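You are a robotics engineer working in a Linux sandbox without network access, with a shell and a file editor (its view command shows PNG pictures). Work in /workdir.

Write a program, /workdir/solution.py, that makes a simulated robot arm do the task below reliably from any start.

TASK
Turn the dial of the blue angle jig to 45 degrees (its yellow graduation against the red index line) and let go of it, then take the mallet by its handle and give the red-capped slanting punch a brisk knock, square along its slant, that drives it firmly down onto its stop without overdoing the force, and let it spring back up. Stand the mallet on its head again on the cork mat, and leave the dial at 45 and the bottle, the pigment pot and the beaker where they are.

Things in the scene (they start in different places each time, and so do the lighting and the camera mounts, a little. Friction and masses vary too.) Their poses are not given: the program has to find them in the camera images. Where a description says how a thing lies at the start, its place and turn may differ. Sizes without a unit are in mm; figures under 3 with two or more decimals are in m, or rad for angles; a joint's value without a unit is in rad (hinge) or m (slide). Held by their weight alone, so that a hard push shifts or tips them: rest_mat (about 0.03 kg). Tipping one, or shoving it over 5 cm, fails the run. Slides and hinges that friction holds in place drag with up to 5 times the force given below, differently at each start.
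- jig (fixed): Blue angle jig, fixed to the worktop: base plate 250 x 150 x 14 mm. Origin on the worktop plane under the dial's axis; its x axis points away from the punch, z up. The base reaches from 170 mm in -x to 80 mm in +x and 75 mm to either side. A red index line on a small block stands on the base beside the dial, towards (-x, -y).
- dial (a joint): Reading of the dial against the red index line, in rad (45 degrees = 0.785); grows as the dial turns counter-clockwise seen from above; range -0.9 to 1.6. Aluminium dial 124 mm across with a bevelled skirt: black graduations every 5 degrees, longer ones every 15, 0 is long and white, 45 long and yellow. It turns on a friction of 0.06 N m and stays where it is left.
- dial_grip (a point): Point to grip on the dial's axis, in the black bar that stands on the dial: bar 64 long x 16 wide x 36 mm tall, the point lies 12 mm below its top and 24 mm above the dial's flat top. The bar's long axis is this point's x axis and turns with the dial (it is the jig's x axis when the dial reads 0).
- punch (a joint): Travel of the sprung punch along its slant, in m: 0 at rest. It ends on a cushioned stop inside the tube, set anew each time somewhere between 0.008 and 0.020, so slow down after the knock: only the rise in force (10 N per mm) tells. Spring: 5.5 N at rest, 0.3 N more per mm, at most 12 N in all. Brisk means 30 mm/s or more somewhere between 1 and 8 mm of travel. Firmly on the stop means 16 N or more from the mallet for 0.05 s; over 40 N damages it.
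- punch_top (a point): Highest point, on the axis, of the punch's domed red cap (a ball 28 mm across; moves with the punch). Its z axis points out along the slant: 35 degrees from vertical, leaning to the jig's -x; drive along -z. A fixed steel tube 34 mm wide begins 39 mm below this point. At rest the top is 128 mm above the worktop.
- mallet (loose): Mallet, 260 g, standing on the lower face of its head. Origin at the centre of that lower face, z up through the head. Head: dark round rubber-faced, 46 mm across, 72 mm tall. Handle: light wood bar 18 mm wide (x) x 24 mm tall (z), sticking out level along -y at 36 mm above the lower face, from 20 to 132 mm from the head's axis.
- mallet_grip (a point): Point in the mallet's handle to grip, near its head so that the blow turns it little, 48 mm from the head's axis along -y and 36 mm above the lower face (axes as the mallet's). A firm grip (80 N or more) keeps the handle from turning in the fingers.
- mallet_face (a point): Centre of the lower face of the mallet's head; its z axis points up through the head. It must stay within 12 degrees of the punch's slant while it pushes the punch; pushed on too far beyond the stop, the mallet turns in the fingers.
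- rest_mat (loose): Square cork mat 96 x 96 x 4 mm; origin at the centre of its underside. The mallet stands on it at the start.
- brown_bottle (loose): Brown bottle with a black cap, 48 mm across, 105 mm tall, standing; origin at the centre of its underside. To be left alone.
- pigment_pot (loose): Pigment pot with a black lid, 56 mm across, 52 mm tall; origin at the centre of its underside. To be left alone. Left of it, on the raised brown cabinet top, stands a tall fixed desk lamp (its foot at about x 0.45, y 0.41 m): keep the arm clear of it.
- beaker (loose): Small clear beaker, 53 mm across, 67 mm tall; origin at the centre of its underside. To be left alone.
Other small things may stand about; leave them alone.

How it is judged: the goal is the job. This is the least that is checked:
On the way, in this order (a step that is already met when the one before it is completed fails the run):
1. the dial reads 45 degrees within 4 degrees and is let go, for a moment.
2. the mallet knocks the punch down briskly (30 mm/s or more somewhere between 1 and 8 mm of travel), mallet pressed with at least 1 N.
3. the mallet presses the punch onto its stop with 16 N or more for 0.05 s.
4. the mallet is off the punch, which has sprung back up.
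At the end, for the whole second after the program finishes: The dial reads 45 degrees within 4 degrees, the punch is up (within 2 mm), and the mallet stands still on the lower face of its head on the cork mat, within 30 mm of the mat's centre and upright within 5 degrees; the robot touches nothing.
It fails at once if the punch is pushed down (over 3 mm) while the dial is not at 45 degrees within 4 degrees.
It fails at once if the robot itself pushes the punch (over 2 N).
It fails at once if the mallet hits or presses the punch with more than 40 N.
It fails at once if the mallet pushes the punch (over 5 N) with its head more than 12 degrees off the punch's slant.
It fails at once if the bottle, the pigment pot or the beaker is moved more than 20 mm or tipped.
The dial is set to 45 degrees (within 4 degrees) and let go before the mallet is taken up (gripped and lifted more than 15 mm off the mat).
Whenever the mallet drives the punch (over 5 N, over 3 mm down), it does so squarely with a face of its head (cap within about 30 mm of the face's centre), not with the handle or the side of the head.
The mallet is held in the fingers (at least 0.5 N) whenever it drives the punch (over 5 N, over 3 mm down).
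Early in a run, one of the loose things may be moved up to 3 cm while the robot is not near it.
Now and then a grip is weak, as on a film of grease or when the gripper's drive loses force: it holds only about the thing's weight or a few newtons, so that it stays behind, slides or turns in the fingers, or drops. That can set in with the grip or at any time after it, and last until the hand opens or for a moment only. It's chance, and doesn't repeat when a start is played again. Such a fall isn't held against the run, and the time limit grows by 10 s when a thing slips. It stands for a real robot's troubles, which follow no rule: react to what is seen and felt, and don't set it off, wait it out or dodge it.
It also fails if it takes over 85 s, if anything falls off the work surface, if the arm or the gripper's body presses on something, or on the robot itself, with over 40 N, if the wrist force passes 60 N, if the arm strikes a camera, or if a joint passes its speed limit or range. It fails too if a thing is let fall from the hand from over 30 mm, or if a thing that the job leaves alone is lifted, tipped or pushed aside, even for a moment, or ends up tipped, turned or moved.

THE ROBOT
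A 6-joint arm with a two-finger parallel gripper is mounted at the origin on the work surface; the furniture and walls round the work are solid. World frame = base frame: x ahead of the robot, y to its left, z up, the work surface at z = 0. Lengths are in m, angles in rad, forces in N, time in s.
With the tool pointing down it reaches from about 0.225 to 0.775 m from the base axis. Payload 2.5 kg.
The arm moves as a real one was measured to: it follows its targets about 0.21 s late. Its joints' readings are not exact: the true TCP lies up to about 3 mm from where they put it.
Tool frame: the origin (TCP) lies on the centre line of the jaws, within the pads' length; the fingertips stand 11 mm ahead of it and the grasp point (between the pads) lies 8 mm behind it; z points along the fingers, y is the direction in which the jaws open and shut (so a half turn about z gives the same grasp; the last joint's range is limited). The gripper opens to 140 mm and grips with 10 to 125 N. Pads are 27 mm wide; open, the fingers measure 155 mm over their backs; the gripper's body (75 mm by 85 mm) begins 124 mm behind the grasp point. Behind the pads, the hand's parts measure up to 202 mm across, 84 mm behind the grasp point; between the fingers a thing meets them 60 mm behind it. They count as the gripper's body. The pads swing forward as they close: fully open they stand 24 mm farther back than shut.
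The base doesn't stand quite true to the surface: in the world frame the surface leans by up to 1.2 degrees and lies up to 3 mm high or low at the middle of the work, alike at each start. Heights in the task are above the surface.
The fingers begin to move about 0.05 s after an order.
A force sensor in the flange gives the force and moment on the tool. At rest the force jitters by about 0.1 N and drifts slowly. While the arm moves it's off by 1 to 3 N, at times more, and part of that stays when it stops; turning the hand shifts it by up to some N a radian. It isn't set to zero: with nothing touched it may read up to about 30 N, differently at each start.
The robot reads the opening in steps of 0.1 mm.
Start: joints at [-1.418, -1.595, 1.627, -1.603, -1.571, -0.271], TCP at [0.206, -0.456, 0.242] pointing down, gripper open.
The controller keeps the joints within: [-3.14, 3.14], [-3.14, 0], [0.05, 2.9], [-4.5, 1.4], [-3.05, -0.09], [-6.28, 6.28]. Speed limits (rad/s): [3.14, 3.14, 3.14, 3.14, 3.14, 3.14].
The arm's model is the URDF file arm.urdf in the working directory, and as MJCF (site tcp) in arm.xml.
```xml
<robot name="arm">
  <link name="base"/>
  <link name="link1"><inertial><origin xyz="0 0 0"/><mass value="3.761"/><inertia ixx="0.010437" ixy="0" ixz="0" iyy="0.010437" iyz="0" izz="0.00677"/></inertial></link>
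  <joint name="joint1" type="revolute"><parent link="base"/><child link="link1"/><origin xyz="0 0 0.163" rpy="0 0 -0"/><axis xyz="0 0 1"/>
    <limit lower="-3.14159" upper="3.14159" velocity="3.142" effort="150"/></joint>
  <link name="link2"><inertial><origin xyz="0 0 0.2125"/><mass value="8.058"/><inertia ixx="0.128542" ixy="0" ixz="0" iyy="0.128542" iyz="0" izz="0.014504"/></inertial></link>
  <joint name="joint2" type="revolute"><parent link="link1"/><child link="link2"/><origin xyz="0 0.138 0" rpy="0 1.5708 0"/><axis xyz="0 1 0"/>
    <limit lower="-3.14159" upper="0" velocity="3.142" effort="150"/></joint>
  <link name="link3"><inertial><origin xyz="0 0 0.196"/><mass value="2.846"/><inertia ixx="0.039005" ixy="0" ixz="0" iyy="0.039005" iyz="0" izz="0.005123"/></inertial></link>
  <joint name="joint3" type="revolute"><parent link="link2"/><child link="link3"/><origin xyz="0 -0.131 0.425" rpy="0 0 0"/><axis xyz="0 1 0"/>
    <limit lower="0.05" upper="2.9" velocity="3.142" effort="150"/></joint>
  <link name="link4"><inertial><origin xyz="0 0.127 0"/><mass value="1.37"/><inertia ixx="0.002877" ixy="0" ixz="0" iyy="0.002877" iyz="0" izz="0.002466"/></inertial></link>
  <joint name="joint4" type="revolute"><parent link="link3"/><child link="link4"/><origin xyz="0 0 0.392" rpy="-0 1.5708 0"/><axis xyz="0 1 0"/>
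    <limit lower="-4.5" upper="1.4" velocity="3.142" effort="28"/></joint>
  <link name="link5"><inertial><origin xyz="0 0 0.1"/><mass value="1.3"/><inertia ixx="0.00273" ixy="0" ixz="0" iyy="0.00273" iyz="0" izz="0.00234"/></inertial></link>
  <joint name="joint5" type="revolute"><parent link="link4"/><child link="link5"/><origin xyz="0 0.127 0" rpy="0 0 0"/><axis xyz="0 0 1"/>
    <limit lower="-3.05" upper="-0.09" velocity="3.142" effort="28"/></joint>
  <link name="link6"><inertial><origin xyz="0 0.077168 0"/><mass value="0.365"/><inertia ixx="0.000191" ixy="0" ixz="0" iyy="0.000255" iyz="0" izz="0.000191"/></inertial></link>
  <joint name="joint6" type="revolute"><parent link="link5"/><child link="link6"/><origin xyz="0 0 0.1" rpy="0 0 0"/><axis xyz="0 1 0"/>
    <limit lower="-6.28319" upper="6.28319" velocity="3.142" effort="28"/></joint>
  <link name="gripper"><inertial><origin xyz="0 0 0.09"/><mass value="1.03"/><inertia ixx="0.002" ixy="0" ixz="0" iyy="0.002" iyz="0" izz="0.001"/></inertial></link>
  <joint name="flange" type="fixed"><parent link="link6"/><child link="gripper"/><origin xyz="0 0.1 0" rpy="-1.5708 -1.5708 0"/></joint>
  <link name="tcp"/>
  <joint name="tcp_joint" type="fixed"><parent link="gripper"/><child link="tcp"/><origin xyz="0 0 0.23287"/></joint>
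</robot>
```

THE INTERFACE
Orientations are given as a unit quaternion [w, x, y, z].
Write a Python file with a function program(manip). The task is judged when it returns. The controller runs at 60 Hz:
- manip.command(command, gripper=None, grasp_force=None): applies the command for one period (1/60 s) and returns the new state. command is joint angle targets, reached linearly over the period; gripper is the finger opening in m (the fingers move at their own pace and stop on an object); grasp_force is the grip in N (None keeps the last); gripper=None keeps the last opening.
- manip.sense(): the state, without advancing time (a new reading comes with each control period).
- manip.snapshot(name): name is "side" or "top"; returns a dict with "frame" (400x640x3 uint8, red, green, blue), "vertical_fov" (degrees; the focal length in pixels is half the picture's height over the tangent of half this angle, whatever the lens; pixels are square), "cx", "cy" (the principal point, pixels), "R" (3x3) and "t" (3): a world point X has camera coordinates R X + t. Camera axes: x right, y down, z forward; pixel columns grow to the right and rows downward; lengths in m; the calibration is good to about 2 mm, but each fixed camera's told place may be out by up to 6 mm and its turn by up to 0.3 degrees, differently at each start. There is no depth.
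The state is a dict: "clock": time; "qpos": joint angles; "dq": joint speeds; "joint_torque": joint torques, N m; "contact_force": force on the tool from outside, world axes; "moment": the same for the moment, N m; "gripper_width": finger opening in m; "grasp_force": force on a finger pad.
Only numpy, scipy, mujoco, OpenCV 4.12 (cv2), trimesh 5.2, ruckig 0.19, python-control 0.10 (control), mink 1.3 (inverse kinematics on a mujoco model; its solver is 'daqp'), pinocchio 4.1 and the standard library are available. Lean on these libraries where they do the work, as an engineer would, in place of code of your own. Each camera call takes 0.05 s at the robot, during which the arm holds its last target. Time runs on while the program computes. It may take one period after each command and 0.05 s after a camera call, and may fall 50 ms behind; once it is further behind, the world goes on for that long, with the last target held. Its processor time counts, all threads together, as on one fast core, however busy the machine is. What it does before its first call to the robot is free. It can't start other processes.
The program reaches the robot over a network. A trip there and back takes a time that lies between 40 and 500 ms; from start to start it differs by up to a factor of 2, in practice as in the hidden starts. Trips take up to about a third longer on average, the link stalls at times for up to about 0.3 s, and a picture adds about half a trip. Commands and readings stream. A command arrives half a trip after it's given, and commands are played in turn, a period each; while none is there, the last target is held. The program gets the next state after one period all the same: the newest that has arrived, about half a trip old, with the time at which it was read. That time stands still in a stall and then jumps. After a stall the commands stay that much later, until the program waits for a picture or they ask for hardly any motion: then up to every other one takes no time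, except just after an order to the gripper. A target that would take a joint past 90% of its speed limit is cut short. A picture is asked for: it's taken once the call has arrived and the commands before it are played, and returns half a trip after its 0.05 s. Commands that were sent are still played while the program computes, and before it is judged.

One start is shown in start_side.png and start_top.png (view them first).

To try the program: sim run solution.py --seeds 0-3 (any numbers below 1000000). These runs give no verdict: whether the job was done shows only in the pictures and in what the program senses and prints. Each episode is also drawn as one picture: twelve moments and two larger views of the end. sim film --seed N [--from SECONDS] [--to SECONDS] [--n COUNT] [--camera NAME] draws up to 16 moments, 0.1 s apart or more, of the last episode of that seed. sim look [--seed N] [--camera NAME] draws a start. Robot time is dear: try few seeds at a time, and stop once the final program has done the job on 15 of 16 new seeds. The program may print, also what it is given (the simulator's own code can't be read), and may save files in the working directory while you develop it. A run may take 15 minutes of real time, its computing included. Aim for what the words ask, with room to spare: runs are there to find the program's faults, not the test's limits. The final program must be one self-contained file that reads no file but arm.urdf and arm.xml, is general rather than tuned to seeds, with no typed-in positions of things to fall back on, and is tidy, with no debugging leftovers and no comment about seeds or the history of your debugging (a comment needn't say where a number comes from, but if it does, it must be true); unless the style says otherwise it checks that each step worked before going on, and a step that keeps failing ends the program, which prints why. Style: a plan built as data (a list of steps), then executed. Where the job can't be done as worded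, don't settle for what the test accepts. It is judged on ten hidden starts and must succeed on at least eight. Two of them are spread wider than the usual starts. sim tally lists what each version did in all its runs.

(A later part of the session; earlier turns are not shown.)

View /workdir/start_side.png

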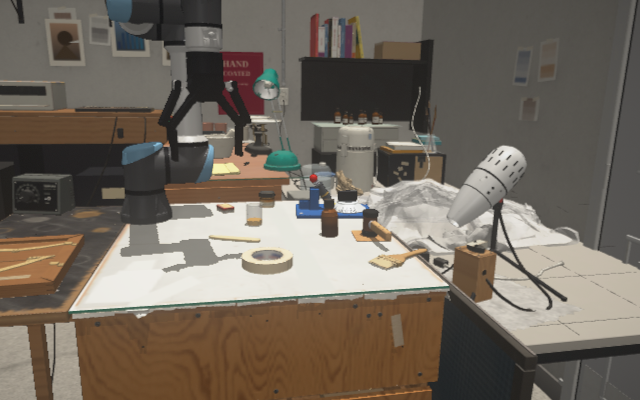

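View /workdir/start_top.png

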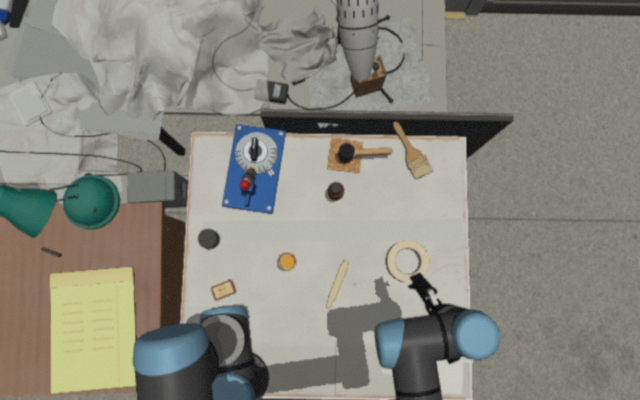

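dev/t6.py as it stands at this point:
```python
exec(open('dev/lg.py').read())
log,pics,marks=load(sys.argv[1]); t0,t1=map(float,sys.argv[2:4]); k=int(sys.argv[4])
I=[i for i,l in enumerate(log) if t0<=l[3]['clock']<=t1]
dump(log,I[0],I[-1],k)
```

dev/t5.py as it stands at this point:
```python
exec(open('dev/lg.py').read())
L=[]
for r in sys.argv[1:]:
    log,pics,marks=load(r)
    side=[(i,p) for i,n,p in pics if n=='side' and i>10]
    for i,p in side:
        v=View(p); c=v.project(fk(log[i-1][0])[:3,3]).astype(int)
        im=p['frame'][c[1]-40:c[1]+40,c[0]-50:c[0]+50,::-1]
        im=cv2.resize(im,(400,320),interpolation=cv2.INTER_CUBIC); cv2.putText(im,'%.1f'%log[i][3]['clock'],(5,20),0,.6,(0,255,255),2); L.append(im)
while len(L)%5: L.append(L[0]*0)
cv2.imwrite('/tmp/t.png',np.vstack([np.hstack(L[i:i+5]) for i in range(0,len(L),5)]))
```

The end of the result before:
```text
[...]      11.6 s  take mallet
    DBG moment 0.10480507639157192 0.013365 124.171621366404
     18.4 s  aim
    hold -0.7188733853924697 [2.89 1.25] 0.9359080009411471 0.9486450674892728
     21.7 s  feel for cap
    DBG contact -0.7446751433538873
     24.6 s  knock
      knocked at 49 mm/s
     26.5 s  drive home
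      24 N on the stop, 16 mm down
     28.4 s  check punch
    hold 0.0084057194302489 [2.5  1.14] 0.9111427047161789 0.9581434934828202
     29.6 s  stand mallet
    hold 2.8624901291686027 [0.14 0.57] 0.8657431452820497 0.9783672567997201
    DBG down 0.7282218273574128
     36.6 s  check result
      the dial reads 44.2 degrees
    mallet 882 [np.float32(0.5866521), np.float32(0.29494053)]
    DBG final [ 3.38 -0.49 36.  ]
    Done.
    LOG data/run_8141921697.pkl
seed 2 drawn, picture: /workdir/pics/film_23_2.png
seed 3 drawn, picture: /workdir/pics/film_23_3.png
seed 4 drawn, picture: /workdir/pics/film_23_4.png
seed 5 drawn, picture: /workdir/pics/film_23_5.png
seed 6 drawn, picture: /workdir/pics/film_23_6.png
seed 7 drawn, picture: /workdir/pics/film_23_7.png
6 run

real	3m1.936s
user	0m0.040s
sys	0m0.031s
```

```bash
cd /workdir; python dev/t6.py 8145679901 27.5 36.8 8 | cut -c1-125; python dev/t6.py 8145679901 28.2 28.8 1 | cut -c1-125; python dev/t5.py 8145679901; sim film --seed 2 --from 28 --to 48 --n 12
```

View /tmp/t.png

```text
1532 27.50 [ -0.   0. -42.] [ -0.32   0.02 -42.68] F [0. 0. 0.] M [0. 0. 0.] w13.4 g124.8
1540 27.65 [ -0.   0. -42.] [ -0.34   0.01 -42.31] F [-0.07 -0.07  0.29] M [-0.    0.   -0.02] w13.4 g124.8
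1548 27.77 [ -0.    0.  -42.5] [ -0.38   0.02 -42.25] F [0.07 0.09 0.19] M [-0.    0.   -0.01] w13.4 g124.8
1556 27.92 [ -0.    -0.   -57.64] [ -0.37   0.03 -42.22] F [-0.04  0.02  0.3 ] M [-0.01 -0.01 -0.01] w13.4 g124.8
1564 28.05 [ -0.     0.   -68.96] [ -0.39   0.02 -42.23] F [-0.33  0.01  0.16] M [-0.   -0.   -0.01] w13.4 g124.8
1572 28.18 [ -0.   0. -69.] [ -0.2    0.02 -43.55] F [-0.07  0.07  0.99] M [-0.  0.  0.] w13.4 g124.8
1580 28.32 [ -0.   0. -69.] [ -0.03  -0.02 -54.  ] F [ 0.25 -0.41  0.84] M [-0.01 -0.02 -0.01] w13.4 g124.8
1588 28.44 [ -0.   0. -69.] [ -0.01  -0.05 -63.24] F [2.05 0.65 5.12] M [-0.01 -0.37 -0.01] w13.4 g124.9
1596 28.58 [ -0.    0.  -69.2] [  0.38  -0.04 -67.17] F [3.11 0.24 6.74] M [-0.02 -0.7   0.01] w13.4 g124.4
1604 28.72 [ -0.     0.   -70.45] [  0.57  -0.05 -68.19] F [ 3.79 -0.19  6.93] M [-0.03 -0.77  0.01] w13.4 g124.3
1612 28.84 [ -0.     0.   -70.76] [  0.59  -0.04 -68.52] F [ 3.86 -0.03  7.68] M [-0.03 -0.79  0.01] w13.4 g124.2
1620 28.98 [ -0.     0.   -71.09] [  0.65  -0.06 -68.83] F [3.93 0.22 7.59] M [-0.03 -0.87  0.01] w13.4 g124.2
1628 29.12 [ -0.     0.   -71.79] [  0.68  -0.04 -69.63] F [ 3.85 -0.03  7.49] M [-0.03 -0.93 -0.01] w13.4 g124.2
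1636 29.22 [ -0.     0.   -72.17] [  0.74  -0.05 -70.02] F [ 4.18 -0.39  8.01] M [-0.03 -0.94  0.  ] w13.4 g124.1
1644 29.38 [ -0.     0.   -72.63] [  0.75  -0.05 -70.48] F [ 3.84 -0.33  8.14] M [-0.04 -1.04 -0.01] w13.4 g124.1
1652 29.52 [ -0.     0.   -73.12] [  0.81  -0.04 -71.01] F [ 3.96 -0.07  8.49] M [-0.03 -1.05 -0.  ] w13.4 g124.1
1660 29.64 [ -0.    0.  -73.6] [  0.84  -0.07 -71.51] F [ 4.19 -0.19  8.65] M [-0.04 -1.09 -0.01] w13.2 g124.0
1668 29.74 [ -0.     0.   -73.91] [  0.85  -0.05 -71.85] F [4.09 0.07 8.83] M [-0.04 -1.14 -0.  ] w13.2 g124.0
1676 29.92 [ -0.     0.   -74.52] [  0.92  -0.06 -72.44] F [ 3.91 -0.32  8.6 ] M [-0.03 -1.23 -0.  ] w13.2 g124.0
1684 30.05 [ -0.     0.   -74.96] [  0.91  -0.04 -72.9 ] F [ 4.85 -0.25  9.18] M [-0.04 -1.29  0.  ] w13.2 g124.0
1692 30.19 [ -0.     0.   -75.39] [  0.98  -0.08 -73.34] F [ 4.34 -0.13  9.1 ] M [-0.04 -1.32 -0.01] w13.2 g123.9
1700 30.32 [ -0.     0.   -75.81] [  1.02  -0.07 -73.74] F [4.85 0.09 8.98] M [-0.02 -1.37 -0.01] w13.2 g123.9
1708 30.43 [ -0.     0.   -76.13] [  1.02  -0.06 -74.1 ] F [5.01 0.26 9.32] M [-0.02 -1.37 -0.01] w13.2 g123.9
1716 30.59 [ -0.    0.  -76.7] [  1.07  -0.07 -74.65] F [5.06 0.09 9.42] M [-0.03 -1.44 -0.  ] w13.2 g123.9
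1724 30.63 [ -0.     0.   -76.85] [  1.09  -0.07 -74.8 ] F [ 4.58 -0.08  9.68] M [-0.02 -1.45 -0.  ] w13.2 g123.9
1732 30.63 [ -0.     0.   -76.85] [  1.09  -0.07 -74.8 ] F [ 4.58 -0.08  9.68] M [-0.02 -1.45 -0.  ] w13.2 g123.9
1740 30.98 [ -0.     0.   -77.72] [  1.11  -0.06 -75.72] F [5.28 0.08 9.59] M [-0.03 -1.53  0.  ] w13.2 g123.8
1748 31.11 [ -0.     0.   -77.91] [  1.15  -0.04 -75.87] F [ 5.65 -0.11  9.53] M [-0.01 -1.57  0.  ] w13.2 g123.8
1756 31.25 [ -0.     0.   -78.15] [  1.18  -0.04 -76.08] F [5.62 0.01 9.49] M [ 0.   -1.56 -0.  ] w13.2 g123.8
1764 31.38 [ -0.     0.   -78.44] [  1.2   -0.07 -76.45] F [5.99 0.12 9.82] M [ 0.01 -1.63 -0.01] w13.2 g123.8
1772 31.52 [ -0.     0.   -78.96] [  1.27  -0.08 -76.97] F [6.05 0.18 9.38] M [-0.01 -1.69  0.01] w13.2 g123.8
1780 31.65 [ -0.     0.   -79.37] [  1.29  -0.08 -77.34] F [6.32 0.31 9.67] M [-0.   -1.73  0.  ] w13.2 g123.8
1788 31.77 [ -0.     0.   -79.65] [  1.3   -0.06 -77.66] F [6.09 0.29 9.54] M [-0.02 -1.75 -0.  ] w13.2 g123.8
1796 31.92 [ -0.    0.  -80.1] [  1.32  -0.08 -78.14] F [6.17 0.52 9.87] M [-0.02 -1.82 -0.  ] w13.2 g123.8
1804 32.05 [ -0.     0.   -80.47] [  1.34  -0.07 -78.52] F [ 6.06  0.48 10.03] M [-0.03 -1.86 -0.01] w13.2 g123.8
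1812 32.14 [ -0.     0.   -80.72] [  1.37  -0.08 -78.76] F [ 6.39  0.42 10.14] M [-0.02 -1.86 -0.01] w13.2 g123.8
1820 32.33 [ -0.     0.   -81.13] [  1.43  -0.08 -79.26] F [ 6.66  0.73 10.28] M [-0.01 -1.92 -0.01] w13.2 g123.8
1828 32.44 [ -0.     0.   -81.51] [  1.47  -0.06 -79.53] F [ 6.35  0.6  10.35] M [-0.01 -1.96 -0.  ] w13.2 g123.8
1836 32.58 [ -0.     0.   -81.79] [  1.46  -0.08 -79.86] F [ 6.49  0.27 10.71] M [-0.01 -1.98 -0.01] w13.2 g123.8
1844 32.73 [ -0.     0.   -82.15] [  1.5   -0.1  -80.24] F [ 6.68  0.34 10.96] M [-0.01 -2.02 -0.01] w13.2 g123.8
1852 32.84 [ -0.    0.  -82.4] [  1.49  -0.07 -80.52] F [ 6.49  0.7  10.9 ] M [-0.03 -2.06 -0.01] w13.2 g123.8
1860 32.98 [ -0.    0.  -82.7] [  1.52  -0.09 -80.82] F [ 6.49  0.54 10.95] M [ 0.   -2.08 -0.01] w13.2 g123.8
1868 33.12 [ -0.     0.   -83.05] [  1.55  -0.08 -81.19] F [ 6.87  0.33 10.79] M [ 0.   -2.14 -0.01] w13.2 g123.8
1876 33.22 [ -0.     0.   -83.31] [  1.55  -0.08 -81.44] F [ 6.94  0.22 10.93] M [ 0.   -2.15  0.  ] w13.2 g123.8
1884 33.34 [ -0.     0.   -83.57] [  1.54  -0.09 -81.71] F [ 7.1   0.3  11.13] M [ 0.   -2.19 -0.01] w13.2 g123.8
1892 33.51 [ -0.     0.   -83.95] [  1.66  -0.07 -82.06] F [ 7.23  0.25 11.14] M [ 0.01 -2.23  0.  ] w13.2 g123.9
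1900 33.63 [ -0.     0.   -84.23] [  1.62  -0.07 -82.35] F [ 7.2   0.35 11.5 ] M [ 0.01 -2.25 -0.02] w13.2 g123.9
1908 33.77 [ -0.     0.   -84.46] [  1.67  -0.09 -82.61] F [ 7.77  0.15 11.61] M [ 0.01 -2.27 -0.01] w13.2 g123.9
1916 33.91 [ -0.     0.   -84.77] [  1.65  -0.09 -82.96] F [ 7.44 -0.18 11.28] M [ 0.01 -2.28 -0.01] w13.2 g123.9
1924 34.04 [ -0.    0.  -85.1] [  1.71  -0.06 -83.22] F [ 7.9   0.3  11.01] M [ 0.02 -2.31 -0.  ] w13.2 g124.0
1932 34.18 [ -0.     0.   -85.34] [  1.74  -0.08 -83.49] F [ 7.73  0.25 11.18] M [ 0.04 -2.37 -0.01] w13.2 g124.0
1940 34.33 [ -0.     0.   -85.73] [  1.78  -0.07 -83.83] F [ 8.17  0.35 11.24] M [ 0.05 -2.42 -0.01] w13.2 g124.1
1948 34.42 [ -0.    0.  -85.9] [  1.79  -0.09 -84.01] F [ 7.78  0.51 11.42] M [ 0.05 -2.44 -0.02] w13.4 g124.1
1956 34.59 [ -0.     0.   -86.05] [  1.8   -0.1  -84.39] F [ 8.08  0.7  11.02] M [ 0.05 -2.5  -0.01] w13.4 g124.3
1964 34.72 [ -0.     0.   -86.55] [  1.83  -0.07 -84.65] F [ 8.17  0.21 11.15] M [ 0.06 -2.52 -0.01] w13.4 g124.4
1972 34.84 [ -0.     0.   -86.75] [  1.85  -0.07 -84.84] F [ 8.35  0.23 11.35] M [ 0.06 -2.54 -0.01] w13.4 g124.4
1980 34.98 [ -0.     0.   -86.97] [  1.87  -0.07 -85.13] F [ 8.15  0.49 11.34] M [ 0.06 -2.57 -0.03] w13.4 g124.5
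1988 35.12 [ -0.     0.   -87.33] [  1.87  -0.06 -85.45] F [ 8.26  0.17 11.63] M [ 0.06 -2.59 -0.02] w13.4 g124.7
1996 35.23 [ -0.     0.   -87.53] [  1.89  -0.1  -85.66] F [ 8.68  0.48 11.35] M [ 0.06 -2.62 -0.02] w13.4 g124.8
2004 35.38 [ -0.     0.   -87.79] [  1.9   -0.08 -85.96] F [ 8.67  0.57 11.49] M [ 0.07 -2.63 -0.01] w13.4 g124.9
2012 35.51 [ -0.     0.   -88.12] [  1.93  -0.1  -86.23] F [ 8.56  0.27 11.39] M [ 0.07 -2.65 -0.02] w13.4 g125.1
2020 35.65 [ -0.     0.   -88.34] [  1.92  -0.08 -86.5 ] F [ 9.1   0.51 11.48] M [ 0.07 -2.67 -0.02] w13.4 g125.2
2028 35.74 [ -0.     0.   -88.56] [  1.94  -0.05 -86.67] F [ 8.79  0.51 11.3 ] M [ 0.07 -2.68 -0.  ] w13.4 g125.3
2036 35.89 [ -0.     0.   -88.89] [  1.96  -0.09 -86.99] F [ 9.24  0.52 11.25] M [ 0.06 -2.69 -0.01] w13.4 g125.5
2044 36.06 [ -0.     0.   -89.01] [  1.97  -0.08 -87.31] F [ 9.13  0.56 11.54] M [ 0.06 -2.72 -0.01] w13.4 g125.7
2052 36.19 [ -0.    -0.   -79.38] [  1.98  -0.09 -87.53] F [ 9.18  0.62 11.72] M [ 0.06 -2.72 -0.01] w13.4 g125.8
2060 36.32 [ -0.   -0.  -54.1] [  1.96  -0.07 -87.8 ] F [ 9.11  0.77 11.75] M [ 0.05 -2.73 -0.02] w13.4 g126.0
2068 36.44 [ -0.    -0.   -27.43] [  1.93  -0.16 -87.54] F [ 9.16 -0.09  9.64] M [ 0.01 -2.96 -0.01] w13.4 g125.8
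2076 36.58 [-0.   -0.   -4.91] [  1.54  -0.13 -80.41] F [8.71 0.89 6.29] M [ 0.01 -2.52 -0.01] w13.4 g125.5
2084 36.73 [ 0.  0. -0.] [  0.27  -0.12 -62.23] F [-1.21  0.45 -0.2 ] M [-0.03  0.12 -0.01] w13.4 g124.6
1574 28.20 [0.   0.   1.68] [-0.12  0.02 26.07] F [0. 0. 0.] M [0. 0. 0.] w13.4 g124.8
1575 28.21 [0.   0.   1.68] [-0.07  0.   25.65] F [ 0.16 -0.1  -0.14] M [-0.01  0.   -0.02] w13.4 g124.8
1576 28.23 [0.   0.   1.68] [-0.04  0.01 24.62] F [ 1.14 -0.13 -0.41] M [ 0.01 -0.02 -0.02] w13.4 g124.8
1577 28.24 [0.   0.   1.68] [-0.02 -0.   23.41] F [ 0.7   0.42 -0.9 ] M [-0.   -0.01 -0.01] w13.4 g124.8
1578 28.26 [0.   0.   1.68] [-0.01  0.   22.07] F [ 0.44  0.02 -1.12] M [ 0.   -0.02 -0.01] w13.4 g124.8
1579 28.30 [0.   0.   1.68] [-0.01 -0.02 18.28] F [-0.24 -0.06 -0.8 ] M [ 0.01 -0.03 -0.03] w13.4 g124.8
1580 28.32 [0.   0.   1.68] [-0.03 -0.02 16.68] F [ 0.09 -0.28 -1.07] M [ 0.   -0.02 -0.02] w13.4 g124.8
1581 28.33 [0.   0.   1.68] [-0.11 -0.02 15.1 ] F [ 0.19 -0.27 -1.24] M [-0.   -0.01 -0.  ] w13.4 g124.8
1582 28.35 [0.   0.   1.68] [-0.16 -0.01 13.58] F [ 0.64 -0.12 -0.79] M [-0.02  0.   -0.01] w13.4 g124.8
1583 28.36 [0.   0.   1.68] [-0.2  -0.03 12.85] F [ 0.56  0.01 -1.18] M [ 0.   -0.01 -0.01] w13.4 g124.8
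1584 28.36 [0.   0.   1.68] [-0.2  -0.03 12.85] F [ 0.56  0.01 -1.18] M [ 0.   -0.01 -0.01] w13.4 g124.8
1585 28.36 [0.   0.   1.68] [-0.2  -0.03 12.85] F [ 0.56  0.01 -1.18] M [ 0.   -0.01 -0.01] w13.4 g124.8
1586 28.36 [0.   0.   1.68] [-0.2  -0.03 12.85] F [ 0.56  0.01 -1.18] M [ 0.   -0.01 -0.01] w13.4 g124.8
1587 28.36 [0.   0.   1.68] [-0.2  -0.03 12.85] F [ 0.56  0.01 -1.18] M [ 0.   -0.01 -0.01] w13.4 g124.8
1588 28.44 [0.   0.   1.68] [-0.01 -0.05  7.44] F [1.89 0.77 3.22] M [-0.   -0.37 -0.01] w13.4 g124.9
1589 28.46 [0.   0.   1.68] [ 0.07 -0.04  6.71] F [2.44 0.57 3.5 ] M [ 0.   -0.41 -0.01] w13.4 g124.8
1590 28.46 [0.   0.   1.68] [ 0.07 -0.04  6.71] F [2.44 0.57 3.5 ] M [ 0.   -0.41 -0.01] w13.4 g124.8
1591 28.47 [0.   0.   1.68] [ 0.1  -0.06  6.39] F [2.01 0.21 3.47] M [-0.01 -0.45 -0.01] w13.4 g124.8
1592 28.48 [0.   0.   1.68] [ 0.18 -0.05  5.8 ] F [2.42 1.41 4.26] M [-0.01 -0.51 -0.01] w13.4 g124.7
1593 28.50 [0.   0.   1.68] [ 0.2  -0.04  5.25] F [2.47 0.67 4.3 ] M [-0.02 -0.54 -0.01] w13.4 g124.6
1594 28.52 [0.   0.   1.68] [ 0.22 -0.03  4.8 ] F [2.71 0.52 4.17] M [-0.01 -0.59 -0.02] w13.4 g124.6
1595 28.57 [0.   0.   1.68] [ 0.37 -0.05  3.78] F [2.88 0.01 4.82] M [-0.03 -0.67 -0.01] w13.4 g124.5
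1596 28.58 [-0.    0.    1.48] [ 0.38 -0.04  3.52] F [2.95 0.36 4.84] M [-0.02 -0.71  0.  ] w13.4 g124.4
1597 28.59 [-0.    0.    1.28] [ 0.41 -0.04  3.41] F [2.62 0.13 4.68] M [-0.03 -0.73 -0.02] w13.4 g124.4
1598 28.61 [-0.    0.    1.08] [ 0.4  -0.04  3.2 ] F [2.85 0.48 4.84] M [-0.03 -0.74 -0.02] w13.4 g124.4
1599 28.62 [-0.    0.    0.88] [ 0.43 -0.04  3.03] F [2.86 0.41 4.91] M [-0.04 -0.75 -0.01] w13.4 g124.4
1600 28.64 [-0.  -0.   0.7] [ 0.47 -0.06  2.89] F [3.31 0.24 5.11] M [-0.03 -0.74 -0.01] w13.4 g124.3
1601 28.68 [-0.   -0.    0.58] [ 0.5  -0.05  2.68] F [3.63 0.08 5.44] M [-0.04 -0.77 -0.01] w13.4 g124.3
1602 28.69 [-0.  -0.   0.4] [ 0.55 -0.04  2.62] F [3.43 0.28 5.33] M [-0.03 -0.79 -0.01] w13.4 g124.3
1603 28.71 [-0.   -0.    0.32] [ 0.56 -0.04  2.53] F [ 3.57 -0.18  5.3 ] M [-0.04 -0.78 -0.  ] w13.4 g124.3
1604 28.72 [-0.   -0.    0.23] [ 0.57 -0.05  2.49] F [ 3.63 -0.07  5.02] M [-0.03 -0.77  0.01] w13.4 g124.3
1605 28.73 [-0.   -0.    0.17] [ 0.56 -0.04  2.42] F [3.68 0.14 5.31] M [-0.03 -0.78  0.  ] w13.4 g124.3
1606 28.75 [0.   0.   0.12] [ 0.55 -0.04  2.35] F [3.36 0.37 5.45] M [-0.02 -0.81 -0.01] w13.4 g124.3
1607 28.77 [-0.    0.    0.07] [ 0.58 -0.06  2.31] F [3.37 0.3  5.68] M [-0.02 -0.81  0.  ] w13.4 g124.3
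1608 28.78 [ 0.   -0.    0.05] [ 0.58 -0.04  2.27] F [3.56 0.22 5.57] M [-0.04 -0.82 -0.  ] w13.4 g124.3
picture: /workdir/pics/part_0_2.png
```

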